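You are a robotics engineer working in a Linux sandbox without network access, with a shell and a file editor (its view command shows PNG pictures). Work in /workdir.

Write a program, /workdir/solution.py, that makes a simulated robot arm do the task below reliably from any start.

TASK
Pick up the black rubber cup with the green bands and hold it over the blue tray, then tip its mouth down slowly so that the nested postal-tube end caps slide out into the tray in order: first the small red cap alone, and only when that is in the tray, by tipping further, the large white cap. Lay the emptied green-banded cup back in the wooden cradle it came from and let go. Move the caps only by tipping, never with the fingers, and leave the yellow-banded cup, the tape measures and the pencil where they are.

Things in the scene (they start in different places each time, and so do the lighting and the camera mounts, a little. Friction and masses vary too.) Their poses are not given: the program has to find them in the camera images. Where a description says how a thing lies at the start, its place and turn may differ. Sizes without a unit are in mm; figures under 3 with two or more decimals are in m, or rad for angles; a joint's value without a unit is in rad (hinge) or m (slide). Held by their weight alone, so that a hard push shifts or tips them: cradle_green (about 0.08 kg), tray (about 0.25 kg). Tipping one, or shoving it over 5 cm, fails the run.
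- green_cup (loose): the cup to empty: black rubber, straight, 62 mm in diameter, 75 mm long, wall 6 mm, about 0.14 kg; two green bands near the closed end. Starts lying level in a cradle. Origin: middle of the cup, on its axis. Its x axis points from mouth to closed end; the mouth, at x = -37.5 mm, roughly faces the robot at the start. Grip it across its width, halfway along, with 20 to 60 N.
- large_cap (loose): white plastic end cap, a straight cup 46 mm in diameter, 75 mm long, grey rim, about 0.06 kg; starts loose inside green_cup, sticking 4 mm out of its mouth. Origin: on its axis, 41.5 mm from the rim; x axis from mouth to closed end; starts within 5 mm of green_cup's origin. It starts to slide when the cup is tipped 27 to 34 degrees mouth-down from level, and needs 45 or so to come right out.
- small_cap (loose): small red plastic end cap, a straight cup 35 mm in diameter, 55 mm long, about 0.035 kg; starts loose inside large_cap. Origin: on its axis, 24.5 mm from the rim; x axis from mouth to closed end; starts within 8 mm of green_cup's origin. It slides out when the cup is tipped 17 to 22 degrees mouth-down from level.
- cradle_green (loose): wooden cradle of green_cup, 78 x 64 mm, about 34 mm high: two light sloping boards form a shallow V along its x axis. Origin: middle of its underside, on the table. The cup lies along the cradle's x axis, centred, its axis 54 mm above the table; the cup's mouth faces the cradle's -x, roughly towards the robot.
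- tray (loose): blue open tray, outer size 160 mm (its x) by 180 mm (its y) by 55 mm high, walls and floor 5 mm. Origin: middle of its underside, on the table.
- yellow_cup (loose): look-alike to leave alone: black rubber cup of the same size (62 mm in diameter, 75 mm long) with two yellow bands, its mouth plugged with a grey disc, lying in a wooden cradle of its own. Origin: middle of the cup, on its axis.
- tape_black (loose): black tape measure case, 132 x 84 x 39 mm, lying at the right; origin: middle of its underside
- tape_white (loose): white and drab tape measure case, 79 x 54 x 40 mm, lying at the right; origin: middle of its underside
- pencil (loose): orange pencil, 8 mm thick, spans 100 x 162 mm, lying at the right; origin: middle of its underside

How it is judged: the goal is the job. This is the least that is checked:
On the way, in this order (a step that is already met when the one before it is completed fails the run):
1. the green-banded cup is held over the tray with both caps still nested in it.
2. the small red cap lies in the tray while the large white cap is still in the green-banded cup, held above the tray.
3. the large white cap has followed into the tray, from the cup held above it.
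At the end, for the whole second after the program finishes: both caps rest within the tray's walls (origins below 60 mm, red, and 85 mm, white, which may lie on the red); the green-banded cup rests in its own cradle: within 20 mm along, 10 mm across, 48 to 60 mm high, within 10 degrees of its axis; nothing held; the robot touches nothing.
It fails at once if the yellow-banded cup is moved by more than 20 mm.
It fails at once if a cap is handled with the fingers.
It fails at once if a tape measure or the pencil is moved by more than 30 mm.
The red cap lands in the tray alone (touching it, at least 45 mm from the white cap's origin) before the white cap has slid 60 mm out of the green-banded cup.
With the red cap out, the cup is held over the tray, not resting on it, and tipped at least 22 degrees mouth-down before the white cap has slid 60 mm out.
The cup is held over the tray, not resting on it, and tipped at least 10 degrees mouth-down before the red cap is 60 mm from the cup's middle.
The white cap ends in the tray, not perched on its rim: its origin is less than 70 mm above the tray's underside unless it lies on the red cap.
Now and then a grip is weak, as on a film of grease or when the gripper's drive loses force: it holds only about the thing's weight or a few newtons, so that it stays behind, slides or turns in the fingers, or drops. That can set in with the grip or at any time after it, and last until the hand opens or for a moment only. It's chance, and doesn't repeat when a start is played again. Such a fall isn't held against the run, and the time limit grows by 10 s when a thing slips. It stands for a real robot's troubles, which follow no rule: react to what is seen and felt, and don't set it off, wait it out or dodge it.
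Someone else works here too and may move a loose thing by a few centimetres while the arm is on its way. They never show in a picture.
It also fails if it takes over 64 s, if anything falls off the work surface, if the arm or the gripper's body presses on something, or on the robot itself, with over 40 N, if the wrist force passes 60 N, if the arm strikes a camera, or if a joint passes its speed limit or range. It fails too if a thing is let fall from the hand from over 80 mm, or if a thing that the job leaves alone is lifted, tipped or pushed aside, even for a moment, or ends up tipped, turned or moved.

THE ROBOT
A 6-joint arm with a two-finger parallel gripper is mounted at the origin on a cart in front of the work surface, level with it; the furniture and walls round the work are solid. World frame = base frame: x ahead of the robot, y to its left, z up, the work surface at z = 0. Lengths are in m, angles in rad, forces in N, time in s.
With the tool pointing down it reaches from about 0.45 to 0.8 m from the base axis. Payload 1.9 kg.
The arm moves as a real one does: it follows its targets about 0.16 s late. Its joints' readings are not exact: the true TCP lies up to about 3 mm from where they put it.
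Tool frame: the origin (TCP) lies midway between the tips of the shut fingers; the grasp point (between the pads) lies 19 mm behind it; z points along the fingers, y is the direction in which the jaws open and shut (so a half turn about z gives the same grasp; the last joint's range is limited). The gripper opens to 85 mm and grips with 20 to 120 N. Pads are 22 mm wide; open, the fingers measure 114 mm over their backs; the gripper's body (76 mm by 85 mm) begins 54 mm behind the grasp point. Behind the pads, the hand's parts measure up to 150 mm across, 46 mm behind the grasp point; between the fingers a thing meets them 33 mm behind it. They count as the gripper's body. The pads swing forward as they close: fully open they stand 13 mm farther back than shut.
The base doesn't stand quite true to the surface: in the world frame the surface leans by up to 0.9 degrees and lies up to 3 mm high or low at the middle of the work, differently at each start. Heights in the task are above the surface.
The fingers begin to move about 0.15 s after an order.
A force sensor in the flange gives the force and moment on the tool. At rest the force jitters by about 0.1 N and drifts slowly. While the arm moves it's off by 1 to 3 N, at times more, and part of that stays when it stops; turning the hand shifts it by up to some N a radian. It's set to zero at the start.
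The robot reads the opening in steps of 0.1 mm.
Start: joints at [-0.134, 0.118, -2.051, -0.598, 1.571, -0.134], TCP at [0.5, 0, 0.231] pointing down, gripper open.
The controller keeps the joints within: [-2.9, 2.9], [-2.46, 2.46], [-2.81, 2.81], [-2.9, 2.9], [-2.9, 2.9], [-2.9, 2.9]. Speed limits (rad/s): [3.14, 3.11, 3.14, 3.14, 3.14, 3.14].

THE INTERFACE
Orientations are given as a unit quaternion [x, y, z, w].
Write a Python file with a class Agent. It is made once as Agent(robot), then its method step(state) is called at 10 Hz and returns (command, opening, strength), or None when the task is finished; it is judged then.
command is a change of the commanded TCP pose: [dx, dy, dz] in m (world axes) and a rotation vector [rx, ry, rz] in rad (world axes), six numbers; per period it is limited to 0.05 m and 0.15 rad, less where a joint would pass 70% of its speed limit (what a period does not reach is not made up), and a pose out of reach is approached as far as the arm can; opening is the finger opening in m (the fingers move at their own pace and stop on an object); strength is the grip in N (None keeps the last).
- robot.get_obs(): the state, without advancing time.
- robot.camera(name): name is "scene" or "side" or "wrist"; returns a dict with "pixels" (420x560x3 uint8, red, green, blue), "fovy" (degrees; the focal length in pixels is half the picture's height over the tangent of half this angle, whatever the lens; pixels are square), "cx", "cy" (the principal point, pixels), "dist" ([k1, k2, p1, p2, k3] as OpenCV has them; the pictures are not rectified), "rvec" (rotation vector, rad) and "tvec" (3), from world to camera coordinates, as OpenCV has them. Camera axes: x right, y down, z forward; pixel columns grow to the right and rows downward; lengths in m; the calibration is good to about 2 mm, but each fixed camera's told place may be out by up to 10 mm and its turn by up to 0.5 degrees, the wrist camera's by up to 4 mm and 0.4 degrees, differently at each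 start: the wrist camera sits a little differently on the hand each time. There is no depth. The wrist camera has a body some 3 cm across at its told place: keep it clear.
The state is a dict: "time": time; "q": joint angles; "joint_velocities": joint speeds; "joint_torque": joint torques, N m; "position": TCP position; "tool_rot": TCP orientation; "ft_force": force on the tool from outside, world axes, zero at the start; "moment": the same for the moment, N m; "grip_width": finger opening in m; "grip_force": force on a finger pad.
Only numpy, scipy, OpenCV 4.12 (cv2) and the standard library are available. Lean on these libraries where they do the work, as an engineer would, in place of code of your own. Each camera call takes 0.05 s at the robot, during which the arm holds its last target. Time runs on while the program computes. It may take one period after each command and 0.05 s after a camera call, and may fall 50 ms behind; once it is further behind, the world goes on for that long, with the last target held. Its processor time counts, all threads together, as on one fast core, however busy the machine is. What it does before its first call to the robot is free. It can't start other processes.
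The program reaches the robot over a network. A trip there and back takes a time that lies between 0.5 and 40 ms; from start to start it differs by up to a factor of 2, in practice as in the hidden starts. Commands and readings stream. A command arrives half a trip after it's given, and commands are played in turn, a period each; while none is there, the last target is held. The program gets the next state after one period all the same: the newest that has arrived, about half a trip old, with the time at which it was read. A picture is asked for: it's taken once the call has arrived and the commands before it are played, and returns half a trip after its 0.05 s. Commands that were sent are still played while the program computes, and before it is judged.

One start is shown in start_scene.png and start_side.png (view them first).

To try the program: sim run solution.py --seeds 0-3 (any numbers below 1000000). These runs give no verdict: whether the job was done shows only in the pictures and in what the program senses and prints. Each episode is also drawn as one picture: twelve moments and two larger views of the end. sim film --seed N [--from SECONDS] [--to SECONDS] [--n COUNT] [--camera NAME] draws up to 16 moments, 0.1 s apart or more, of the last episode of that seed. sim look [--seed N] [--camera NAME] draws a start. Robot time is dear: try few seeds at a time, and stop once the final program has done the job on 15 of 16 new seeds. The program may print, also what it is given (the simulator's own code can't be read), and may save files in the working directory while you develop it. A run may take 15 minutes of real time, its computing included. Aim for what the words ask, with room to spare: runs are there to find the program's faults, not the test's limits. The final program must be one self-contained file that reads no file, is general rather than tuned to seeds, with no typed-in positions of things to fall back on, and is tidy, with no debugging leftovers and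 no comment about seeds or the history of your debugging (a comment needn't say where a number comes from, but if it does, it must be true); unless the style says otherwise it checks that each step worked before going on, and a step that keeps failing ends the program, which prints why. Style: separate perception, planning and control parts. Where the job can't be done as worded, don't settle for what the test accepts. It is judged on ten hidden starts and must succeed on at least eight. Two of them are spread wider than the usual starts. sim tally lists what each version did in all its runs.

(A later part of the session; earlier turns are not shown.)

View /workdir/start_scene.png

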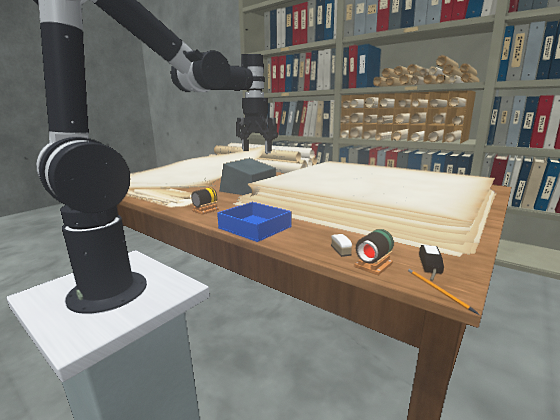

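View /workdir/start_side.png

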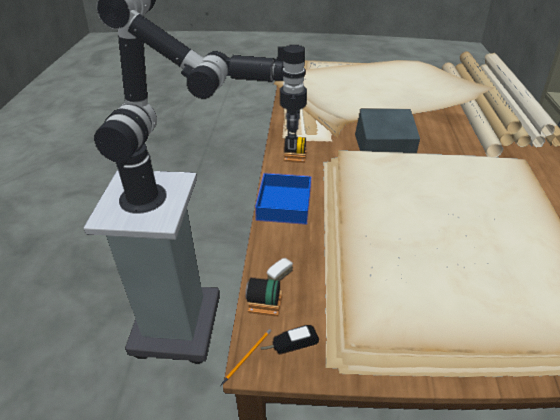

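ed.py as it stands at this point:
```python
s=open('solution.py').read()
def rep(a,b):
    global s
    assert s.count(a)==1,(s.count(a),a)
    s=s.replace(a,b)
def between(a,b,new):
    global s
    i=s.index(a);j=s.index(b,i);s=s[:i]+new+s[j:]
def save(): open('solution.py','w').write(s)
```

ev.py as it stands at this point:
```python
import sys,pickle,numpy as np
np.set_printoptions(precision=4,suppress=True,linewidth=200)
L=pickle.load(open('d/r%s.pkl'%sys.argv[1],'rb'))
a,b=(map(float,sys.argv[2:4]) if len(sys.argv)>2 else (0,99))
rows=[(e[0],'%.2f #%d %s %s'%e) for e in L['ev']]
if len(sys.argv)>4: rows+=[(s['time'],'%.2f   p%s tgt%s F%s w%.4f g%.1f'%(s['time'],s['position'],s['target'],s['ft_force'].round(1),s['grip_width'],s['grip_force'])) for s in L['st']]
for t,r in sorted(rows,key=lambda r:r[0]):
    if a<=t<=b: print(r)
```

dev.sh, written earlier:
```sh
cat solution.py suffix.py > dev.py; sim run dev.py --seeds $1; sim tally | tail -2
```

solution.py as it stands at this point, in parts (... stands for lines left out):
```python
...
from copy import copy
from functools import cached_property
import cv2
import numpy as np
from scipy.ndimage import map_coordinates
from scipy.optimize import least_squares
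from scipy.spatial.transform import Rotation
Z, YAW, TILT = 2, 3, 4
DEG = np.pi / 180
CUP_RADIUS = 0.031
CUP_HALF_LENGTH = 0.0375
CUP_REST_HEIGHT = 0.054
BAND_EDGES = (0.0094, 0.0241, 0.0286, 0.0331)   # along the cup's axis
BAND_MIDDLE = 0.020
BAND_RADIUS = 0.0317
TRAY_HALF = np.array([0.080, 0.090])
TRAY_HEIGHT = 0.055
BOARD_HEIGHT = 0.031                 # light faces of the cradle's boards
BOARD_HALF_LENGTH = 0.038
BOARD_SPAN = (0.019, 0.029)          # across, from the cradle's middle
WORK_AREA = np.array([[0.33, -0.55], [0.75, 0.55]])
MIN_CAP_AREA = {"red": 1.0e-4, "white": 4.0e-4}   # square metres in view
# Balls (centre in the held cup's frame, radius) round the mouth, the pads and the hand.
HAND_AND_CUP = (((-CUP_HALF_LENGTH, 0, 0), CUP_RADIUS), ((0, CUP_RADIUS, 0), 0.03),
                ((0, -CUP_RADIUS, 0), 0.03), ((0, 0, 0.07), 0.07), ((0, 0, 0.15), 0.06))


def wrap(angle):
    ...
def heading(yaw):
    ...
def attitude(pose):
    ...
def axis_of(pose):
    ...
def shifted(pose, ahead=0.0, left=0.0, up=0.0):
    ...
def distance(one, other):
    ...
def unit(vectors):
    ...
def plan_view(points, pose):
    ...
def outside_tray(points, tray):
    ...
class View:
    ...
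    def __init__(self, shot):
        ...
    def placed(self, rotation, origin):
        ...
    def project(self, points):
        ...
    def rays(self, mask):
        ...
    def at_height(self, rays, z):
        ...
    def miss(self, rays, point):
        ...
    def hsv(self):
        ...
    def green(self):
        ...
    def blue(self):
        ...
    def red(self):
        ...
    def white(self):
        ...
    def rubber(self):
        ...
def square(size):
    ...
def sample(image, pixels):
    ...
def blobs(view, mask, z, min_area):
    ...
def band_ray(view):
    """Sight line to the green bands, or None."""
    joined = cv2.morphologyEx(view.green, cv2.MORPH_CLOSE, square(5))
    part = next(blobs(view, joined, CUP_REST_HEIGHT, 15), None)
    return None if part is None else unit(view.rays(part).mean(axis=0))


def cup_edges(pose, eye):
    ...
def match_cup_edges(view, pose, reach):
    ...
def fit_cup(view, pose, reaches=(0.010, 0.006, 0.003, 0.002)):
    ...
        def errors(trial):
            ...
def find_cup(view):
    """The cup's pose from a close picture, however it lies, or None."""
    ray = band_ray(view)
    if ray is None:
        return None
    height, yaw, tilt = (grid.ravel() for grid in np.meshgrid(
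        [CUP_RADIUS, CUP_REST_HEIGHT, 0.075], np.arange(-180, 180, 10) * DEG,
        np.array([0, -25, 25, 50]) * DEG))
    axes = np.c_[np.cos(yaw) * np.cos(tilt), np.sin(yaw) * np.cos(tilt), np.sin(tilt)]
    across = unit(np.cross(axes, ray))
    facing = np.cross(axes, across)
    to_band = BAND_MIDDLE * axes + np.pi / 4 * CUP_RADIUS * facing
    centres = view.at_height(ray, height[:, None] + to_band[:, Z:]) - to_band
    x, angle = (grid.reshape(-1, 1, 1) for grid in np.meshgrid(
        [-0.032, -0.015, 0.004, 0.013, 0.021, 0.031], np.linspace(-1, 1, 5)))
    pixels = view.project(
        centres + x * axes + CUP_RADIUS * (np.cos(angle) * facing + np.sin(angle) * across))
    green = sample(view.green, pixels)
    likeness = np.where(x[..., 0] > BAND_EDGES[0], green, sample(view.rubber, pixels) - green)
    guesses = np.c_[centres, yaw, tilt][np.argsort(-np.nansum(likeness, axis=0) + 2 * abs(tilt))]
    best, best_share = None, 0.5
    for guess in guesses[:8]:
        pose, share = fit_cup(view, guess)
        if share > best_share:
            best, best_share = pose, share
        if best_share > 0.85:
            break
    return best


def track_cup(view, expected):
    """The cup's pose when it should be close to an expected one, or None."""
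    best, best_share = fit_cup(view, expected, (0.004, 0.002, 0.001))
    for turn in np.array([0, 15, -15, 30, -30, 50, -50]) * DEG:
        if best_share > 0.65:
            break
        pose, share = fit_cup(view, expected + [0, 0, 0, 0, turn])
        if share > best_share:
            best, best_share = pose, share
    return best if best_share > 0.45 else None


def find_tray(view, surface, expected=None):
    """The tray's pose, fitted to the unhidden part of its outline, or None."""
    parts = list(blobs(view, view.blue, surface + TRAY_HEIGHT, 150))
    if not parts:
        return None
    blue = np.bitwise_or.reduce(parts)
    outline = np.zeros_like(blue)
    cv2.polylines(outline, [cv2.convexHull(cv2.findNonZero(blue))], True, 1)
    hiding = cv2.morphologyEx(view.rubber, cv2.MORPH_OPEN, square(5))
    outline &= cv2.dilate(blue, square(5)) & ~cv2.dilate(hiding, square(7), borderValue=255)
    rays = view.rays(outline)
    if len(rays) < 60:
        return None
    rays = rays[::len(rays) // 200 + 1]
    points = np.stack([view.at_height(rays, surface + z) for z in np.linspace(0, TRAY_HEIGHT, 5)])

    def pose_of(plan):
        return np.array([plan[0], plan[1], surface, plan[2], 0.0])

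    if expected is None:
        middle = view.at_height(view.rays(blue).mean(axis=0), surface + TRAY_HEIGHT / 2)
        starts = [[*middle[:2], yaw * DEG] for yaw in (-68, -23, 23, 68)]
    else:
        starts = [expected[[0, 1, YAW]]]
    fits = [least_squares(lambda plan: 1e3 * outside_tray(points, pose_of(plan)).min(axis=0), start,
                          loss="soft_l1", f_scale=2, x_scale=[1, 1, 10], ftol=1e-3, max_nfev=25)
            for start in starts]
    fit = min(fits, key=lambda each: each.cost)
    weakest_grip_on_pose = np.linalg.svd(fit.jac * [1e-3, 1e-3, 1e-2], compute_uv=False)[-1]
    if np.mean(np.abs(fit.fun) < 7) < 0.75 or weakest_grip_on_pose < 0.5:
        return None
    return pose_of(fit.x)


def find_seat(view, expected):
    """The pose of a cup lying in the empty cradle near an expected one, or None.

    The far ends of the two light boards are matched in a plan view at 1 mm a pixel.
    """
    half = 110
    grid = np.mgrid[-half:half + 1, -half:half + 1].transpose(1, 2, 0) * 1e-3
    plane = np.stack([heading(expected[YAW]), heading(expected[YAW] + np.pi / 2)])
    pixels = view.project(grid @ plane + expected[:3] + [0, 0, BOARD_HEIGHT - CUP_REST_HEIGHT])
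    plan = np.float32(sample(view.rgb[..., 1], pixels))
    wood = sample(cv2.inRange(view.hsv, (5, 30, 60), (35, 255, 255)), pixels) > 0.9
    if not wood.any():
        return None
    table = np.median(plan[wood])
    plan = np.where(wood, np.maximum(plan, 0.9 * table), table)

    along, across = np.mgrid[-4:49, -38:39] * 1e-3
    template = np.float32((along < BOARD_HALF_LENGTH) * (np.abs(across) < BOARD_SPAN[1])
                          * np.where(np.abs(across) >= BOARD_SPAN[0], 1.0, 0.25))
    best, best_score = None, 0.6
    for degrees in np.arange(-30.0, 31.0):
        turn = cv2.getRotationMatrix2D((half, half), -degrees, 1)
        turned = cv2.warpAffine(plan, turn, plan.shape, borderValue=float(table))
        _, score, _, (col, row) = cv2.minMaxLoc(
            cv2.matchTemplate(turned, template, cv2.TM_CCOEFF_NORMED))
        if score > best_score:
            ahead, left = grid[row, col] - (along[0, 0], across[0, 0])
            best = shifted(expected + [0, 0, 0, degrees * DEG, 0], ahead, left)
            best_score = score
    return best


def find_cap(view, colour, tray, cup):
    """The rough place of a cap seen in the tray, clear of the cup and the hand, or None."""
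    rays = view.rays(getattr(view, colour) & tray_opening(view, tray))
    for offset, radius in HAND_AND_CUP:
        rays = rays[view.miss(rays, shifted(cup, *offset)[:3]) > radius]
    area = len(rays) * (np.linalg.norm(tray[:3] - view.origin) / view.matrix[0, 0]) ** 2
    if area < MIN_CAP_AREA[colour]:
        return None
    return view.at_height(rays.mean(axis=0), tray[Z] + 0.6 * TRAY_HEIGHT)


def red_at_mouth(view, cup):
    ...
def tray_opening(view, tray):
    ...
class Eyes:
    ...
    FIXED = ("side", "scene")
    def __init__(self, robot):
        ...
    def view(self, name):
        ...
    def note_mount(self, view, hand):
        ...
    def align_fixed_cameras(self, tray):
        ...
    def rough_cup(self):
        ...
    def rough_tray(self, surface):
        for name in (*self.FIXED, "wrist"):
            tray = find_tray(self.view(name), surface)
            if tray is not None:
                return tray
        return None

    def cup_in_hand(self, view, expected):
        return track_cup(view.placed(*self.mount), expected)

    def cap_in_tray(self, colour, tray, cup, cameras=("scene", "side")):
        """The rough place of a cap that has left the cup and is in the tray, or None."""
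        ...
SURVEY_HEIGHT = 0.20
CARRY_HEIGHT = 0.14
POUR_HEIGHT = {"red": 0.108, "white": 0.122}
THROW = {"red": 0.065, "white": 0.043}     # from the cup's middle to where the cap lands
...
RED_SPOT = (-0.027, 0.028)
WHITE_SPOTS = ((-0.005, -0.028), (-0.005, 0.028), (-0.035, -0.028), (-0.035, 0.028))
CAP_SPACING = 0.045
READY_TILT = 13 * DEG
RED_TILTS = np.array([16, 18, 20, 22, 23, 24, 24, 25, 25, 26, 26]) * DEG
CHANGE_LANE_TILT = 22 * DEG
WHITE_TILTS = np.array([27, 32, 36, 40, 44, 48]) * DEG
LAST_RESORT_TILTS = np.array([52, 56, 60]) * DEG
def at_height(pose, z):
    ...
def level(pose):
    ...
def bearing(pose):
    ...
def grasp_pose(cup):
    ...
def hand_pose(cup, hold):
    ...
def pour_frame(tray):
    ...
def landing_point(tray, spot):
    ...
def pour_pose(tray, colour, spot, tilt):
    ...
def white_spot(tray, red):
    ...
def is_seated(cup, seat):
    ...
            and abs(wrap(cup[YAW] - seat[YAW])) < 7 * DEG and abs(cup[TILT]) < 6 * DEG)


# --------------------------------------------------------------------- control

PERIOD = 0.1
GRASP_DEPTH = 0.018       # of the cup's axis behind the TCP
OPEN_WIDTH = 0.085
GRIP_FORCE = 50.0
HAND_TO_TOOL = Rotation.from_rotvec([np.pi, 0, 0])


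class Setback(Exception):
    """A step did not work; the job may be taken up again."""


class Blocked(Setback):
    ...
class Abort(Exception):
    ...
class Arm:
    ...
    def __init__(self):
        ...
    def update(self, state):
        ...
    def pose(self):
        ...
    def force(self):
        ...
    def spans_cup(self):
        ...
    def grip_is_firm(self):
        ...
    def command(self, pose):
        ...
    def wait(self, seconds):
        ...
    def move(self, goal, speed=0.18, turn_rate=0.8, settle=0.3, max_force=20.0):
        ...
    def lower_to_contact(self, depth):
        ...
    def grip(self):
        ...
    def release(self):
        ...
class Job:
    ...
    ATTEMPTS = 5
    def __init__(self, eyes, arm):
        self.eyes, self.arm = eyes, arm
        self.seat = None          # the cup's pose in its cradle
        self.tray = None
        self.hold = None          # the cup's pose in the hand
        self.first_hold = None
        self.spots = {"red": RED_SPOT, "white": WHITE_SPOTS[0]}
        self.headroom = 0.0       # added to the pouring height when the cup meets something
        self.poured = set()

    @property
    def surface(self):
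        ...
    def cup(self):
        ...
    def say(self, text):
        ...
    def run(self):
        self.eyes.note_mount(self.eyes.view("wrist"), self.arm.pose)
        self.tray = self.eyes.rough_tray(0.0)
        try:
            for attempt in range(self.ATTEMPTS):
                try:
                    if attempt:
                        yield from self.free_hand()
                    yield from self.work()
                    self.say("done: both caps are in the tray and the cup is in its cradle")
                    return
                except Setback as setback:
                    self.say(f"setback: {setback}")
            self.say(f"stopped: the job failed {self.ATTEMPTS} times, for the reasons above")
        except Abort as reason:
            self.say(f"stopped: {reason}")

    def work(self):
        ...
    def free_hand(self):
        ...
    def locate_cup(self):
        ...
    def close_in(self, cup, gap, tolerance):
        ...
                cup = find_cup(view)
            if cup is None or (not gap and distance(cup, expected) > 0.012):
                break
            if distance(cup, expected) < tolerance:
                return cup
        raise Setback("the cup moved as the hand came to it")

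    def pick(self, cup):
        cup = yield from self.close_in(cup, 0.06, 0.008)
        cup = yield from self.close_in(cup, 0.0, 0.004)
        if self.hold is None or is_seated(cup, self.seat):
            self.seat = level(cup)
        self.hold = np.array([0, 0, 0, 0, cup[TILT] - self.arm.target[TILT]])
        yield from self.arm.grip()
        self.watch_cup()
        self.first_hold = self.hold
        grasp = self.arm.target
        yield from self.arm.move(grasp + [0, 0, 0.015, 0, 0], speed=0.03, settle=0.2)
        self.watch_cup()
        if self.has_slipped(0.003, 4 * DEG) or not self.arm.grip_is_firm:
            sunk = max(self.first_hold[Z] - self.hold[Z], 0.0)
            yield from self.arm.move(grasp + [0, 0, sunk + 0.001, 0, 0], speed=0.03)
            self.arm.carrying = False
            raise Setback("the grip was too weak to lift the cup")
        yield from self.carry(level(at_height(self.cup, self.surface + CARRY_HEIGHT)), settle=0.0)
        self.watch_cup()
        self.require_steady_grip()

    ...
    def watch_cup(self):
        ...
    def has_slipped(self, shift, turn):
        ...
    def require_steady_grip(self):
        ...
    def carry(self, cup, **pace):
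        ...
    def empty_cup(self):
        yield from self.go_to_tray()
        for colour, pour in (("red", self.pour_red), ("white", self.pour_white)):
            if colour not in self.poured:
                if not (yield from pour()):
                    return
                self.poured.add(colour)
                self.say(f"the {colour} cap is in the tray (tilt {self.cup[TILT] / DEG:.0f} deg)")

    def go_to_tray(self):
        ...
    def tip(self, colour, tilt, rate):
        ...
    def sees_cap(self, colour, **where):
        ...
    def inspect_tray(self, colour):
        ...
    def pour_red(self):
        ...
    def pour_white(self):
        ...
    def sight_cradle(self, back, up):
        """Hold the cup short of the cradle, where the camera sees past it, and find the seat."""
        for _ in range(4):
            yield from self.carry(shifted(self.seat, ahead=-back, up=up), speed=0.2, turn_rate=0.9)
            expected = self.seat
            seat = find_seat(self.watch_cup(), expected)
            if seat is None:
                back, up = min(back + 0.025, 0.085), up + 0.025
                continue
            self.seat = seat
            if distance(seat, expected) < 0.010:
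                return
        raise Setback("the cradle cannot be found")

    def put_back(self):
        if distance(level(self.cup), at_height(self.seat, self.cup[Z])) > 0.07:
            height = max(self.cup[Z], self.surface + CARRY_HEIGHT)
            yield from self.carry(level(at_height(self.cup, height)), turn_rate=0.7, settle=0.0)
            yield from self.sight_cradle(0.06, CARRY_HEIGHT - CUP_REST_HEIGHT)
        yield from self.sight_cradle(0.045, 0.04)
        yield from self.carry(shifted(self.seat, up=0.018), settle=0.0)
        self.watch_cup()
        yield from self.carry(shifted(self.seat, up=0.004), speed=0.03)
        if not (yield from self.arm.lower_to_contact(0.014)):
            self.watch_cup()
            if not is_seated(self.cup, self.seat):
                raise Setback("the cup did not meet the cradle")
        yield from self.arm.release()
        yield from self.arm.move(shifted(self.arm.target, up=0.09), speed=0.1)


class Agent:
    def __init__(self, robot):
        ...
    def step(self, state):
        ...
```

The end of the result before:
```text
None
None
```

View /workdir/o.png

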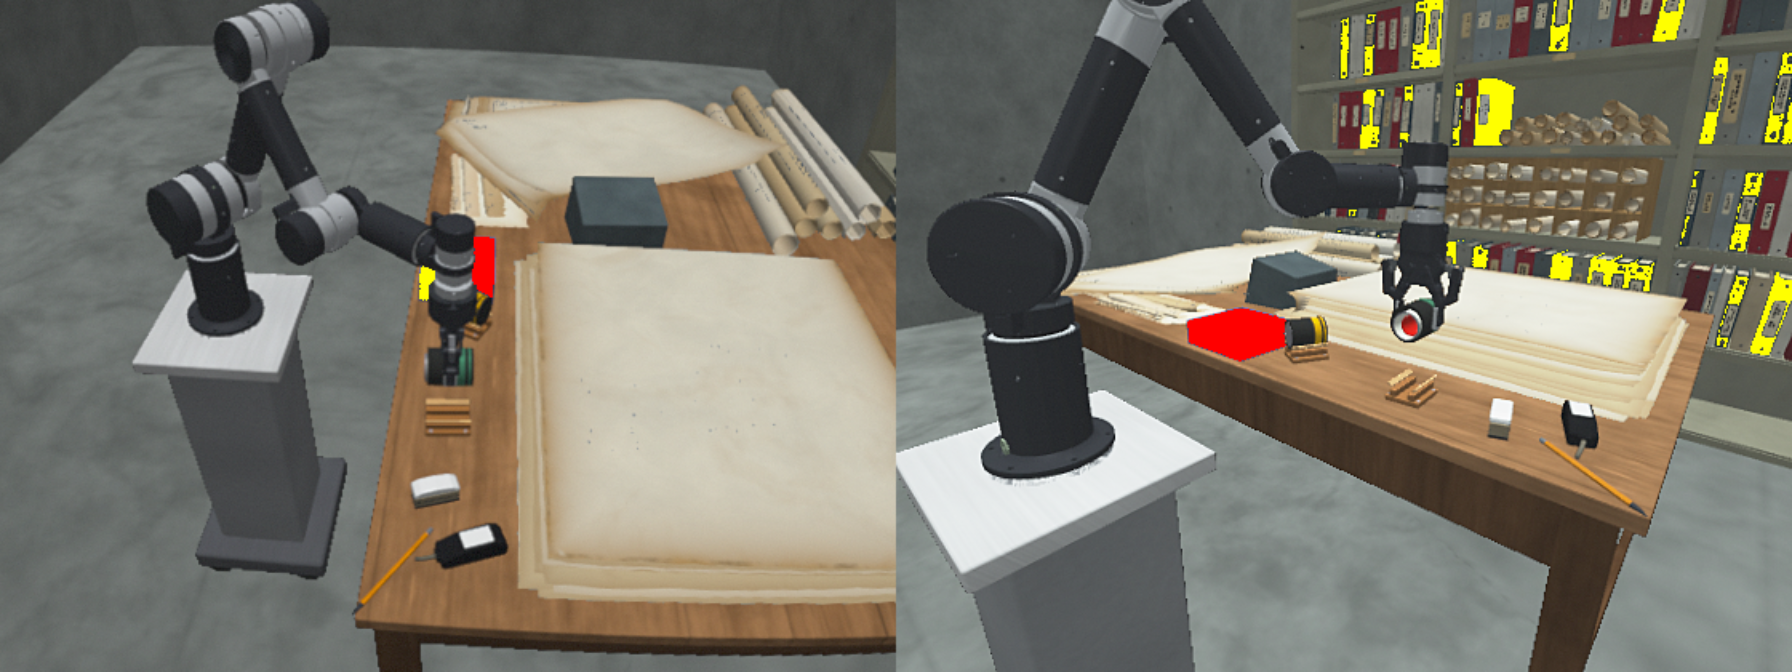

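```bash
cd /workdir; python3 - <<'E'
from ed import *
between("    weakest_grip_on_pose =","        return None\n    return pose_of",'''    pixel = np.linalg.norm(pose_of(fit.x)[:3] - view.origin) / view.matrix[0, 0] / -rays[:, Z].mean()
    on_outline = np.mean(np.abs(fit.fun) < 1e3 * max(0.007, 2 * pixel))
    weakest_constraint = np.linalg.svd(fit.jac * [1e-3, 1e-3, 1e-2], compute_uv=False)[-1]
    if on_outline < 0.75 or weakest_constraint < 0.5:
''')
rep('''                return tray
        return None
''','''                return tray
        for name in self.FIXED:
            view = self.view(name)
            for part in blobs(view, view.blue, surface, 60):
                middle = view.at_height(view.rays(part).mean(axis=0), surface + TRAY_HEIGHT / 2)
                return np.r_[middle[:2], surface, 0, 0]
        return None
''')
save()
E
cat > ends.py <<'E'
import sys,glob,os,cv2,numpy as np
ims=[]
for s in sys.argv[1:]:
    f=max(glob.glob('pics/film_*_%s.png'%s),key=os.path.getmtime);im=cv2.imread(f)[675:,600:][110:420,200:400]
    im=cv2.resize(im,None,fx=2,fy=2,interpolation=cv2.INTER_CUBIC);cv2.putText(im,s,(5,600),0,1,(255,0,255),2);ims.append(im)
n=4
while len(ims)%n: ims.append(im*0)
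cv2.imwrite('o.png',np.vstack([np.hstack(ims[i:i+n]) for i in range(0,len(ims),n)]))
E
sh dev.sh 2,4,5,7,8,9,10,11 | grep -v drawn; python3 ends.py 2 4 5 7 8 9 10 11
```

View /workdir/o.png

```text
seed 2: ran (29.77 s)
  peaks (forces smoothed over 0.04 s; joint_speed as a share of its limit): {'wrist_N': 13.11, 'joint_speed': 0.33}; upsets: ['tray was moved 19 mm at 7.9 s']
  printed:
     13.2 s: the red cap is in the tray (tilt 18 deg)
     20.1 s: the white cap is in the tray (tilt 48 deg)
     28.4 s: done: both caps are in the tray and the cup is in its cradle
    log 1486
seed 4: ran (31.37 s)
  peaks (forces smoothed over 0.04 s; joint_speed as a share of its limit): {'wrist_N': 10.42, 'joint_speed': 0.32}
  printed:
     14.7 s: the red cap is in the tray (tilt 20 deg)
     21.5 s: the white cap is in the tray (tilt 48 deg)
     30.0 s: done: both caps are in the tray and the cup is in its cradle
    log 1488
seed 5: ran (30.33 s)
  peaks (forces smoothed over 0.04 s; joint_speed as a share of its limit): {'wrist_N': 9.59, 'joint_speed': 0.32}
  printed:
     13.7 s: the red cap is in the tray (tilt 20 deg)
     20.6 s: the white cap is in the tray (tilt 48 deg)
     28.9 s: done: both caps are in the tray and the cup is in its cradle
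    log 1489
seed 7: ran (32.5 s)
  peaks (forces smoothed over 0.04 s; joint_speed as a share of its limit): {'wrist_N': 15.29, 'joint_speed': 0.32}
  printed:
     15.4 s: the red cap is in the tray (tilt 22 deg)
     22.2 s: the white cap is in the tray (tilt 48 deg)
     31.1 s: done: both caps are in the tray and the cup is in its cradle
    log 1491
seed 8: ran (31.46 s)
  peaks (forces smoothed over 0.04 s; joint_speed as a share of its limit): {'wrist_N': 7.97, 'joint_speed': 0.56}; upsets: ['tray was moved 16 mm at 7.9 s']
  printed:
     14.6 s: the red cap is in the tray (tilt 22 deg)
     21.6 s: the white cap is in the tray (tilt 48 deg)
     30.1 s: done: both caps are in the tray and the cup is in its cradle
    log 1520
seed 9: ran (32.48 s)
  peaks (forces smoothed over 0.04 s; joint_speed as a share of its limit): {'wrist_N': 7.25, 'joint_speed': 0.56}; upsets: ['tray was moved 22 mm at 9.0 s']
  printed:
     15.7 s: the red cap is in the tray (tilt 22 deg)
     22.6 s: the white cap is in the tray (tilt 48 deg)
     31.1 s: done: both caps are in the tray and the cup is in its cradle
    log 1528
seed 10: ran (30.62 s)
  peaks (forces smoothed over 0.04 s; joint_speed as a share of its limit): {'wrist_N': 15.03, 'joint_speed': 0.56}
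  printed:
     14.4 s: the red cap is in the tray (tilt 22 deg)
     21.2 s: the white cap is in the tray (tilt 48 deg)
     29.2 s: done: both caps are in the tray and the cup is in its cradle
    log 1531
seed 11: ran (31.4 s)
  peaks (forces smoothed over 0.04 s; joint_speed as a share of its limit): {'wrist_N': 13.5, 'joint_speed': 0.32}
  printed:
     14.5 s: the red cap is in the tray (tilt 20 deg)
     21.3 s: the white cap is in the tray (tilt 48 deg)
     30.0 s: done: both caps are in the tray and the cup is in its cradle
    log 1534
8 run
version 4, dev.py: 8 runs, on seeds 2,4-5,7-11; peak wrist force 15 N, highest fall 39 mm, largest shift of a thing to be left alone 0 mm
The program as it stands hasn't run.
```

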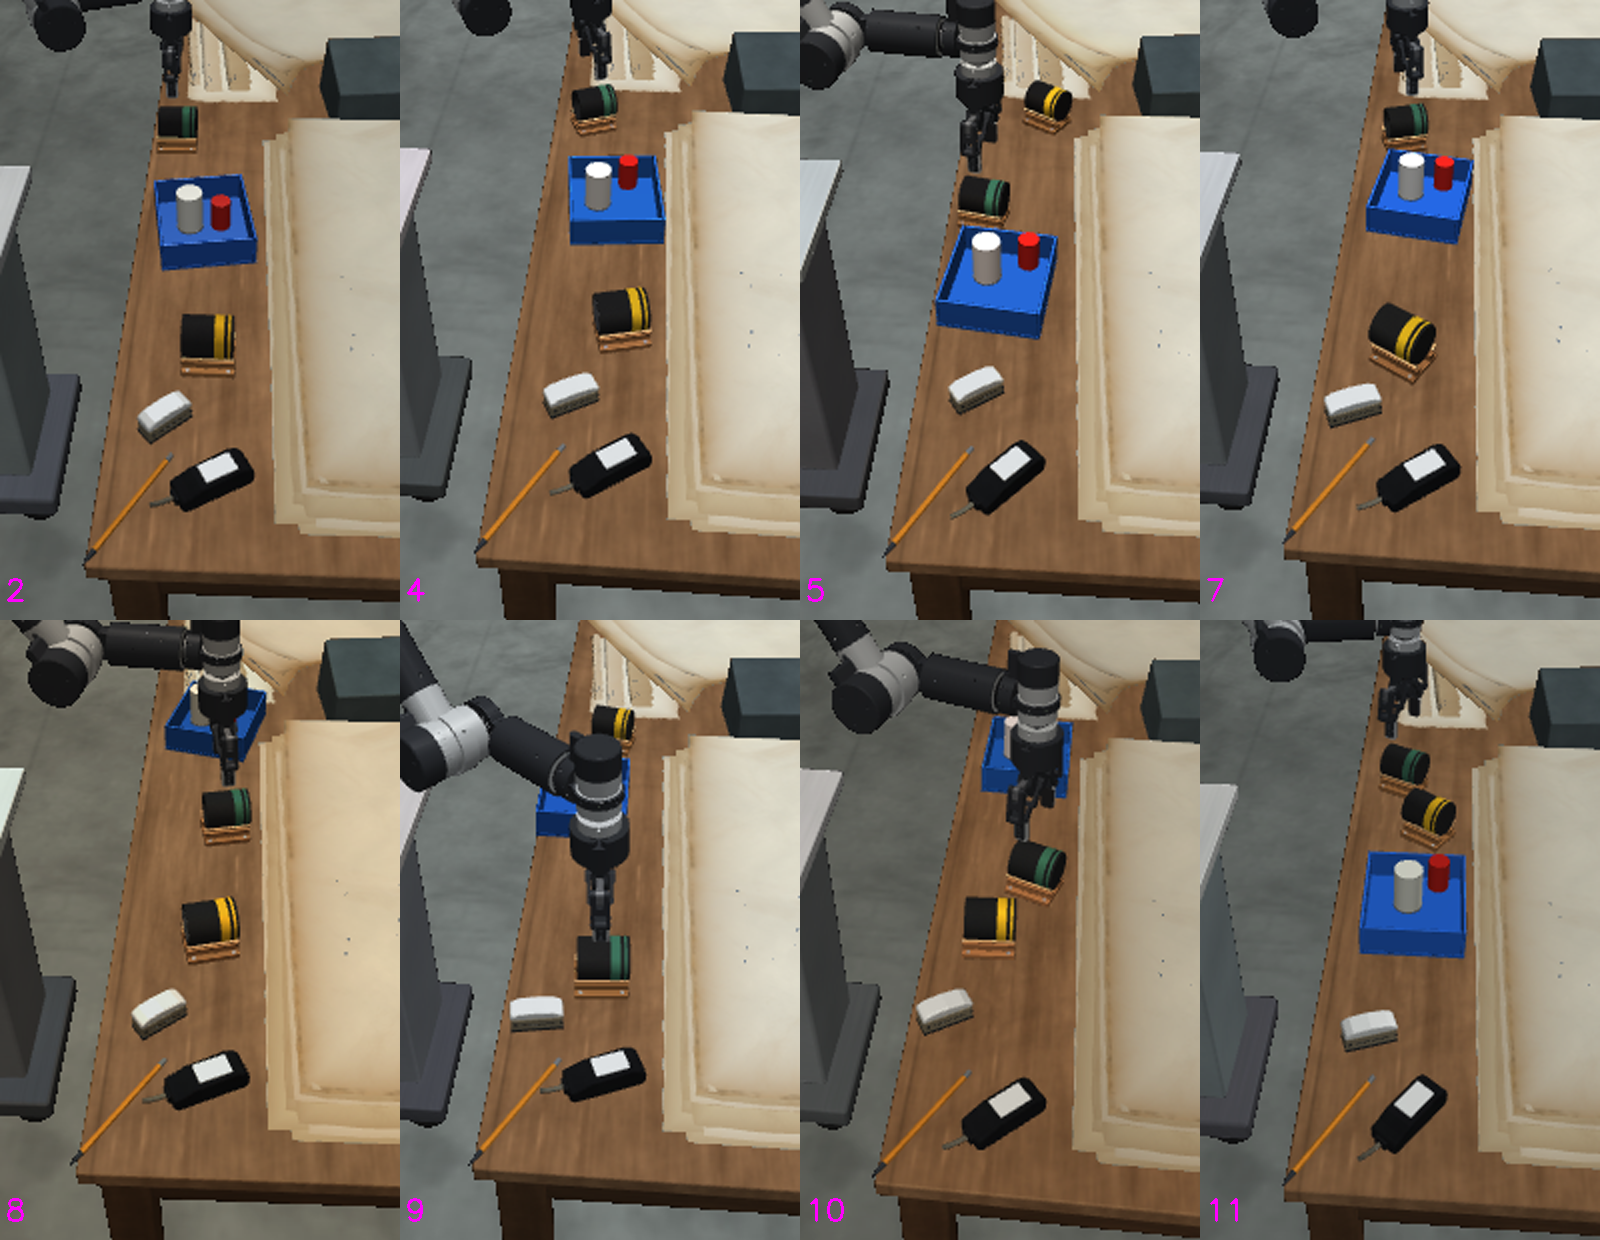

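```bash
cd /workdir; sed -i 's/GRIP_FORCE = 50.0/GRIP_FORCE = 45.0/' solution.py
cat > marg.py <<'E'
import sys,pickle
from solution import *
np.set_printoptions(precision=1,suppress=True,linewidth=200)
for k in sys.argv[1:]:
    L=pickle.load(open('d/r%s.pkl'%k,'rb'));ev=L['ev'];S=np.array([1e3,1e3,1e3,1/DEG,1/DEG])
    H=np.array([e[3] for e in ev if e[2]=='track_cup' and e[3] is not None and e[3][0]<.2])*S
    fc=[e for e in ev if e[2]=='find_cup'];se=[e[3] for e in ev if e[2]=='find_seat']
    F=np.array([s['ft_force'] for s in L['st']]);t=np.array([s['time'] for s in L['st']]);tg=np.array([s['target'] for s in L['st']]);Q=np.array([s['q'] for s in L['st']])
    air=tg[:,2]>.09
    print(k,'tilt',H[0,4].round(1),'ptp',np.ptp(H,axis=0),'share',[round(float(fit_cup(View(L['pics'][e[1]][2]),e[3],(.002,))[1]),2) for e in fc],'seat-start',(se[-1]-fc[0][3])*S,'end-seat',(fc[-1][3]-se[-1])*S)
    print('   none',[(round(e[0],1),e[2]) for e in ev if e[3] is None and e[2]!='find_cap'],'Fair',np.ptp(F[air],axis=0),'Ftip',np.ptp(F[tg[:,4]>.05],axis=0),'tmax',t[np.linalg.norm(F,axis=1).argmax()].round(1),'|q|',abs(Q).max(0))
E
python3 marg.py 1486 1488 1489 1491 1520 1528 1531 1534
cat > inj.sh <<'E'
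cat solution.py suffix.py > dev.py; cat >> dev.py <<F
_B=Agent
class Agent(_B):
    def step(s,st):
        o=super().step(st)
        if o is not None and $2<st['time']<$2+.35: return o[0],.07,o[2]
        return o
F
sim run dev.py --seeds $1
E
sh inj.sh 9 7.6; sh inj.sh 4 11.5; sh inj.sh 9 25.3
```

```text
1486 tilt -0.4 ptp [0.3 0.1 0.4 0.1 0.2] share [0.98, 0.99] seat-start [ 2.4 -0.6  0.7 -0.1  0.5] end-seat [ 2.   0.2 -0.  -0.  -0.1]
   none [(17.6, 'find_tray')] Fair [4.3 4.3 4.7] Ftip [1.2 2.4 2.5] tmax 26.8 |q| [0.4 0.7 2.5 1.4 1.6 1.6]
1488 tilt -1.3 ptp [0.3 0.2 0.5 0.3 0.3] share [0.95, 1.0] seat-start [-0.7 -0.5  1.1  1.   1.2] end-seat [ 1.5  0.7 -0.6  0.4 -1.1]
   none [] Fair [5.  7.5 6.4] Ftip [2.4 2.3 2.5] tmax 28.4 |q| [0.4 0.7 2.4 1.4 1.6 1.6]
1489 tilt -0.9 ptp [0.4 0.3 0.5 0.3 0.4] share [0.96, 0.93] seat-start [-1.7 -0.   0.6 -1.   0.4] end-seat [ 1.5 -0.6 -0.2 -0.7 -0.5]
   none [] Fair [6.2 5.4 6.1] Ftip [2.2 3.8 3.2] tmax 27.4 |q| [0.6 0.7 2.6 1.6 1.6 1.6]
1491 tilt -0.3 ptp [0.2 0.2 0.4 0.3 0.3] share [1.0, 1.0] seat-start [ 1.3  2.1  0.9 -0.2  0.1] end-seat [ 1.5  0.3 -0.6  0.1  0. ]
   none [] Fair [3.3 6.1 5.8] Ftip [1.9 2.7 2.4] tmax 29.6 |q| [0.3 0.7 2.4 1.3 1.6 2. ]
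1520 tilt -1.0 ptp [0.2 0.3 0.4 0.3 0.3] share [1.0, 1.0] seat-start [ 1.4  1.8  0.7 -1.   0.9] end-seat [ 1.3  0.  -0.3  0.7 -0.6]
   none [] Fair [4.9 9.8 6. ] Ftip [1.6 2.1 3.7] tmax 4.8 |q| [0.6 0.7 2.3 1.3 1.6 2.4]
1528 tilt -1.0 ptp [0.3 0.2 0.5 0.3 0.7] share [1.0, 1.0] seat-start [ 0.6 -1.5  2.1  0.   1. ] end-seat [ 1.3 -0.2 -1.   1.2 -0.9]
   none [] Fair [5.2 4.1 5.2] Ftip [1.7 2.4 3.4] tmax 5.2 |q| [0.8 0.8 2.4 1.2 1.6 2. ]
1531 tilt -1.2 ptp [0.2 0.3 0.2 0.2 0.3] share [1.0, 1.0] seat-start [0.8 2.9 0.7 0.1 1.1] end-seat [ 2.6 -0.  -0.4  1.1 -0.8]
   none [] Fair [4.3 4.4 5.3] Ftip [2.3 2.9 2.3] tmax 27.6 |q| [0.5 0.7 2.3 1.3 1.6 2.3]
1534 tilt -0.2 ptp [0.2 0.2 0.3 0.1 0.3] share [1.0, 1.0] seat-start [ 2.1  0.5  1.  -0.1  0. ] end-seat [ 1.7 -0.3 -0.5 -0.  -0. ]
   none [(17.4, 'find_tray'), (18.1, 'find_tray'), (18.8, 'find_tray'), (19.5, 'find_tray'), (20.2, 'find_tray')] Fair [3.6 7.4 5.6] Ftip [1.6 4.  2.7] tmax 28.5 |q| [0.5 0.7 2.4 1.4 1.6 1.6]
seed 9: ran (43.07 s)
  peaks (forces smoothed over 0.04 s; joint_speed as a share of its limit): {'wrist_N': 8.91, 'joint_speed': 0.56}; upsets: ['tray was moved 22 mm at 18.0 s']
  printed:
      8.4 s: setback: the cup fell from the fingers
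     24.0 s: the red cap is in the tray (tilt 20 deg)
     32.4 s: the white cap is in the tray (tilt 48 deg)
     41.7 s: done: both caps are in the tray and the cup is in its cradle
    log 1657
seed 9 drawn, picture: /workdir/pics/film_16_9.png
1 run
seed 4: ran (43.88 s, 0.08 s of it while the program computed)
  peaks (forces smoothed over 0.04 s; joint_speed as a share of its limit): {'wrist_N': 10.43, 'joint_speed': 0.48}
  printed:
     12.2 s: setback: the cup fell from the fingers
     27.2 s: the red cap is in the tray (tilt 20 deg)
     34.0 s: the white cap is in the tray (tilt 48 deg)
     42.5 s: done: both caps are in the tray and the cup is in its cradle
    log 1682
seed 4 drawn, picture: /workdir/pics/film_17_4.png
1 run
seed 9: ran (32.64 s)
  peaks (forces smoothed over 0.04 s; joint_speed as a share of its limit): {'wrist_N': 6.8, 'joint_speed': 0.55}; upsets: ['tray was moved 22 mm at 9.0 s']
  printed:
     15.7 s: the red cap is in the tray (tilt 22 deg)
     22.6 s: the white cap is in the tray (tilt 48 deg)
     26.1 s: setback: the cup fell from the fingers
     31.3 s: stopped: the green-banded cup cannot be found
    log 1704
seed 9 drawn, picture: /workdir/pics/film_18_9.png
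1 run
```

```bash
cd /workdir; cat > w.py <<'E'
import sys,pickle,cv2,numpy as np
ims=[]
for a in sys.argv[1:]:
    k,t0,t1=a.split(':');L=pickle.load(open('d/r%s.pkl'%k,'rb'))
    for i,(t,n,c) in enumerate(L['pics']):
        if float(t0)<=t<=float(t1):
            im=c['pixels'][...,::-1].copy();cv2.putText(im,'%s #%d %.1f'%(k,i,t),(5,20),0,.7,(255,0,255),2);ims.append(im)
n=4
while len(ims)%n: ims.append(im*0)
cv2.imwrite('o.png',cv2.resize(np.vstack([np.hstack(ims[i:i+n]) for i in range(0,len(ims),n)]),None,fx=.8,fy=.8))
E
python3 w.py 1657:8:14 1682:12:19 1704:26:33; python3 ev.py 1657 8 16;python3 ev.py 1682 11 21; python3 ev.py 1704 26 33
```

View /workdir/o.png

```text
11.29 #11 find_cup [ 0.5141 -0.2242  0.0289  0.2108 -0.0168]
12.58 #12 track_cup [ 0.5139 -0.2238  0.0302  0.2115 -0.0144]
13.88 #13 track_cup [ 0.5137 -0.2238  0.0309  0.2141 -0.0151]
14.68 #14 track_cup [-0.0003 -0.0015 -0.      0.0012 -0.0194]
15.47 #15 track_cup [-0.0003 -0.0014 -0.0001 -0.0011 -0.0172]
11.64 #14 track_cup [-0.0003  0.0003 -0.0003  0.0004 -0.0226]
11.64 #14 find_tray [ 0.5157 -0.0015 -0.0013  0.0954  0.    ]
15.99 #16 find_cup [ 0.5363 -0.0381  0.0312 -1.35   -0.0093]
18.15 #17 track_cup [ 0.5372 -0.0373  0.0325 -1.3448 -0.0196]
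19.43 #18 track_cup [ 0.5369 -0.038   0.0343 -1.3476 -0.0149]
20.20 #19 track_cup [ 0.0004  0.0002  0.0011  0.0026 -0.0178]
20.98 #20 track_cup [ 0.0005  0.0001  0.0011  0.0027 -0.0166]
```

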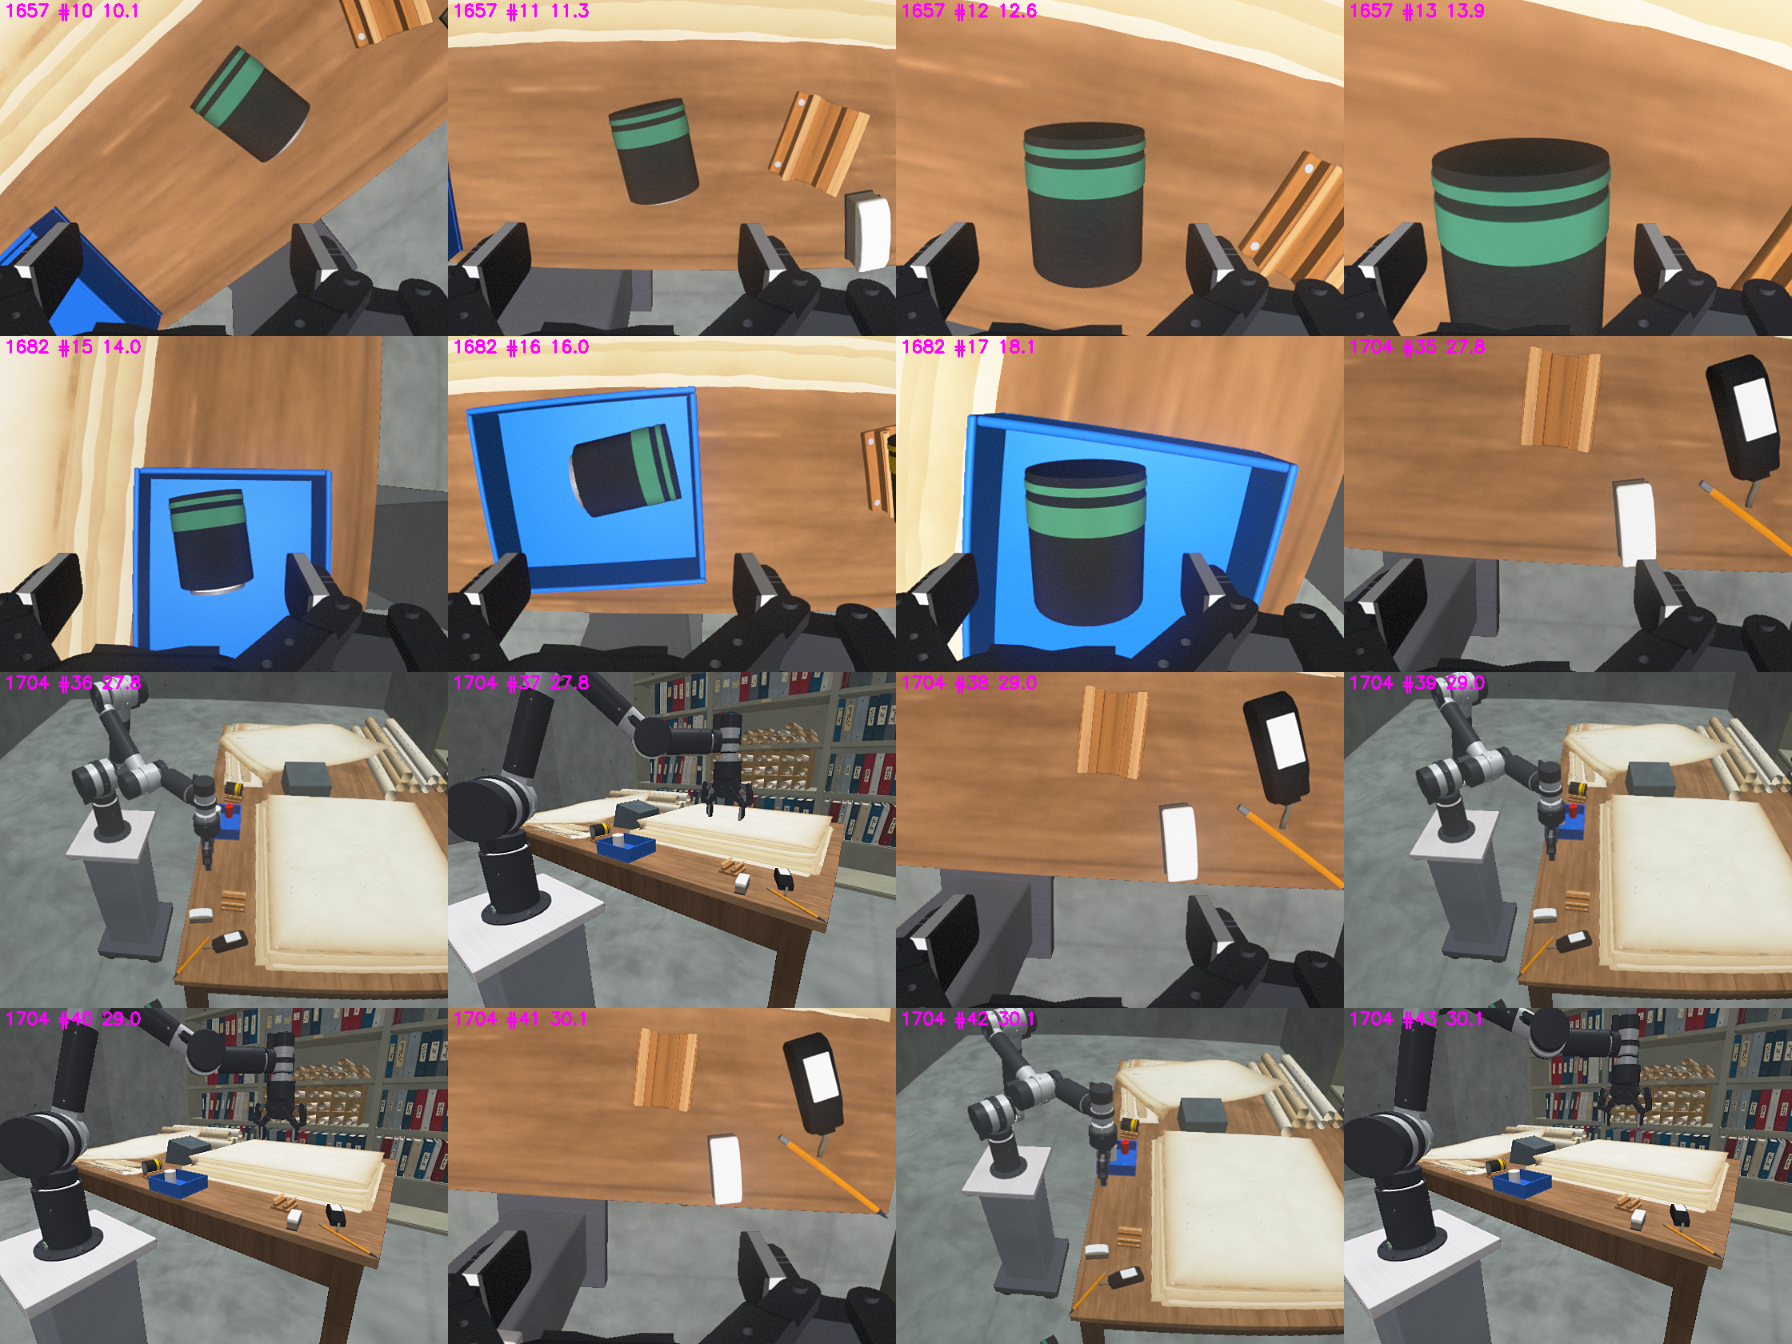

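```bash
cd /workdir; python3 - <<'E'
from ed import *
between("    best, best_score = None, 0.6","def find_cap",'''
    def match(degrees):
        turn = cv2.getRotationMatrix2D((half, half), -degrees, 1)
        turned = cv2.warpAffine(plan, turn, plan.shape, borderValue=float(table))
        _, score, _, corner = cv2.minMaxLoc(
            cv2.matchTemplate(turned, template, cv2.TM_CCOEFF_NORMED))
        return score, degrees, corner, turned

    coarse = max(map(match, np.arange(-48.0, 49.0, 4)))[1]
    score, degrees, (col, row), turned = max(map(match, coarse + np.arange(-3.0, 3.1, 0.5)))
    if score < 0.6:
        return None
    # Boards partly hidden by the cup fit the template loosely lengthwise; their tips do not.
    tips = template[-20:]
    window = turned[row:row + len(template) + 5, col:col + template.shape[1]]
    row += cv2.matchTemplate(window, tips - tips.mean(axis=0), cv2.TM_CCORR).argmax()
    ahead, left = grid[row, col] - (along[-len(tips), 0], across[0, 0])
    return shifted(expected + [0, 0, 0, degrees * DEG, 0], ahead, left)


''')
rep('''    for turn in np.array([0, 15, -15, 30, -30, 50, -50]) * DEG:
        if best_share > 0.65:
            break
        pose, share = fit_cup(view, expected + [0, 0, 0, 0, turn])
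''','''    for ahead, up, turn in SLIP_GUESSES:
        if best_share > 0.75:
            break
        pose, share = fit_cup(view, shifted(expected, ahead, 0, up) + [0, 0, 0, 0, turn * DEG])
''')
rep("best_share > 0.45","best_share > 0.55")
rep("MIN_CAP_AREA = {",'''# Ways a tracked cup may have slipped: along its axis, upward, and degrees of tilt.
SLIP_GUESSES = ((0, 0, 0), (0, -0.012, 0), (0, 0, 14), (0, 0, -14),
                (-0.010, 0, 0), (0.010, 0, 0), (0, 0, 30), (0, 0, -30))
MIN_CAP_AREA = {''')
rep("self.sight_cradle(0.06,","self.sight_cradle(0.03,")
rep("self.sight_cradle(0.045, 0.04)","self.sight_cradle(0.04, 0.04)")
rep("min(back + 0.025, 0.085), up + 0.025","min(back + 0.03, 0.085), up + 0.02")
rep("            if distance(seat, expected) < 0.010:\n","            if distance(seat, expected) < 0.010 and abs(seat[YAW] - expected[YAW]) < 6 * DEG:\n")
rep("OPEN_WIDTH = 0.085\n","OPEN_WIDTH = 0.085\nNARROW_WIDTH = 0.074      # for a cup that has fallen between the tray's walls\n")
rep('''    def pick(self, cup):
''','''    def pick(self, cup):
        if self.tray is not None and outside_tray(cup, self.tray) < -0.02:
            self.arm.opening = NARROW_WIDTH
''')
rep('''        self.poured = set()
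''','''        self.poured = set()
        self.in_order = True
''')
rep('''                self.poured.add(colour)
''','''                if colour == "red" and self.sees_cap("white", cameras=("scene",)):
                    self.in_order = False
                self.poured.add(colour)
''')
rep('''                    yield from self.work()
''','''                    yield from self.work()
                    if not self.in_order:
                        raise Abort("the caps are in the tray, but the red one did not land alone")
''')
save()
E
cat > t4.py <<'E'
import pickle,time
from solution import *
cv2.setNumThreads(1)
np.set_printoptions(precision=1,suppress=True,linewidth=200)
S=np.array([1e3,1e3,1e3,1/DEG,1/DEG]);rng=np.random.default_rng(0)
def err(a,b): return 'None' if a is None else '%.1f'%abs((a-b)*S).max()
for k in (1273,1276,1277,1486,1488,1489,1491,1520,1528,1531,1534):
    L=pickle.load(open('d/r%s.pkl'%k,'rb'));ev=L['ev'];out=[]
    a=Arm();a.update(L['st'][0]);E=Eyes(None);E.note_mount(View(L['pics'][0][2]),a.pose)
    for g in (.7,1,1.3):
        def V(e):
            c=dict(L['pics'][e[1]][2]);c['pixels']=np.uint8(np.clip(c['pixels']*float(g),0,255));return View(c)
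        e=[e for e in ev if e[2]=='find_cup'][0];out.append('| cup '+err(find_cup(V(e)),e[3])+' seat')
        for e in [e for e in ev if e[2]=='find_seat']: out.append(err(find_seat(V(e),e[3]+rng.uniform(-1,1,5)*[.04,.04,0,.6,0]),e[3]))
        out.append('hold')
        for e in [e for e in ev if e[2]=='track_cup'][3::4][:4]:
            out.append(err(E.cup_in_hand(V(e),e[3]+rng.uniform(-1,1,5)*[.006,0,.006,0,.3]+[0,0,.006,0,0]),e[3]))
    print(k,*out)
E
python3 t4.py
```

```text
1273 | cup 1.9 seat 1.2 0.5 hold 0.2 0.2 0.2 0.3 | cup 0.0 seat 1.3 0.4 hold 0.0 0.1 0.0 0.0 | cup 0.7 seat 0.5 0.4 hold 0.1 0.2 0.2 0.1
1276 | cup 1.8 seat 1.0 1.2 hold 0.5 0.1 0.3 0.3 | cup 0.0 seat 1.2 0.8 hold 0.1 0.0 0.0 0.0 | cup 1.7 seat 0.7 0.6 hold 0.3 0.1 0.1 0.1
1277 | cup 1.3 seat 1.8 0.7 hold 0.1 0.1 0.2 0.3 | cup 0.0 seat 0.5 0.9 hold 0.0 0.0 0.1 0.0 | cup 1.2 seat 1.8 0.1 hold 0.1 0.1 0.1 0.1
1486 | cup 1.8 seat 0.5 0.5 hold 0.2 0.2 0.2 0.1 | cup 0.0 seat 0.5 1.2 hold 0.0 0.0 0.0 0.0 | cup 0.9 seat 1.2 0.5 hold 0.1 0.1 0.1 0.1
1488 | cup 1.5 seat 0.8 0.8 hold 0.1 0.1 0.3 0.4 | cup 0.0 seat 0.4 0.6 hold 0.0 0.0 0.1 0.0 | cup 1.3 seat 0.3 0.8 hold 0.2 0.1 0.2 0.1
1489 | cup 0.8 seat 1.5 1.0 hold 0.1 0.2 0.4 0.2 | cup 0.0 seat 1.9 1.0 hold 0.1 0.1 0.0 0.0 | cup None seat None None hold 0.1 3.6 0.1 0.2
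1491 | cup 1.6 seat 1.0 0.3 hold 0.2 0.2 0.2 0.2 | cup 0.0 seat 0.6 0.2 hold 0.0 0.0 0.0 0.0 | cup 0.8 seat 1.8 1.1 hold 0.2 0.1 0.2 0.1
1520 | cup 1.7 seat 2.2 0.4 hold 0.2 0.3 0.2 0.2 | cup 0.0 seat 0.7 0.9 hold 0.1 0.1 0.0 0.0 | cup 1.1 seat 1.3 0.5 hold 0.1 0.2 0.0 0.1
1528 | cup 2.5 seat 0.9 0.4 hold 0.2 0.1 0.3 0.3 | cup 0.0 seat 1.0 0.6 hold 0.0 0.1 0.0 0.0 | cup 2.8 seat 1.0 0.8 hold 0.3 0.3 0.2 3.8
1531 | cup 1.5 seat 0.3 0.8 hold 0.2 0.1 0.2 0.3 | cup 0.0 seat 0.5 0.7 hold 0.0 0.0 0.0 0.0 | cup 1.3 seat 0.5 1.3 hold 0.1 0.0 0.1 0.2
1534 | cup 1.6 seat 0.7 0.6 hold 0.3 0.1 0.1 0.2 | cup 0.0 seat 0.1 0.2 hold 0.2 0.0 0.0 0.0 | cup 1.4 seat None None hold 0.1 0.2 0.2 0.1
```

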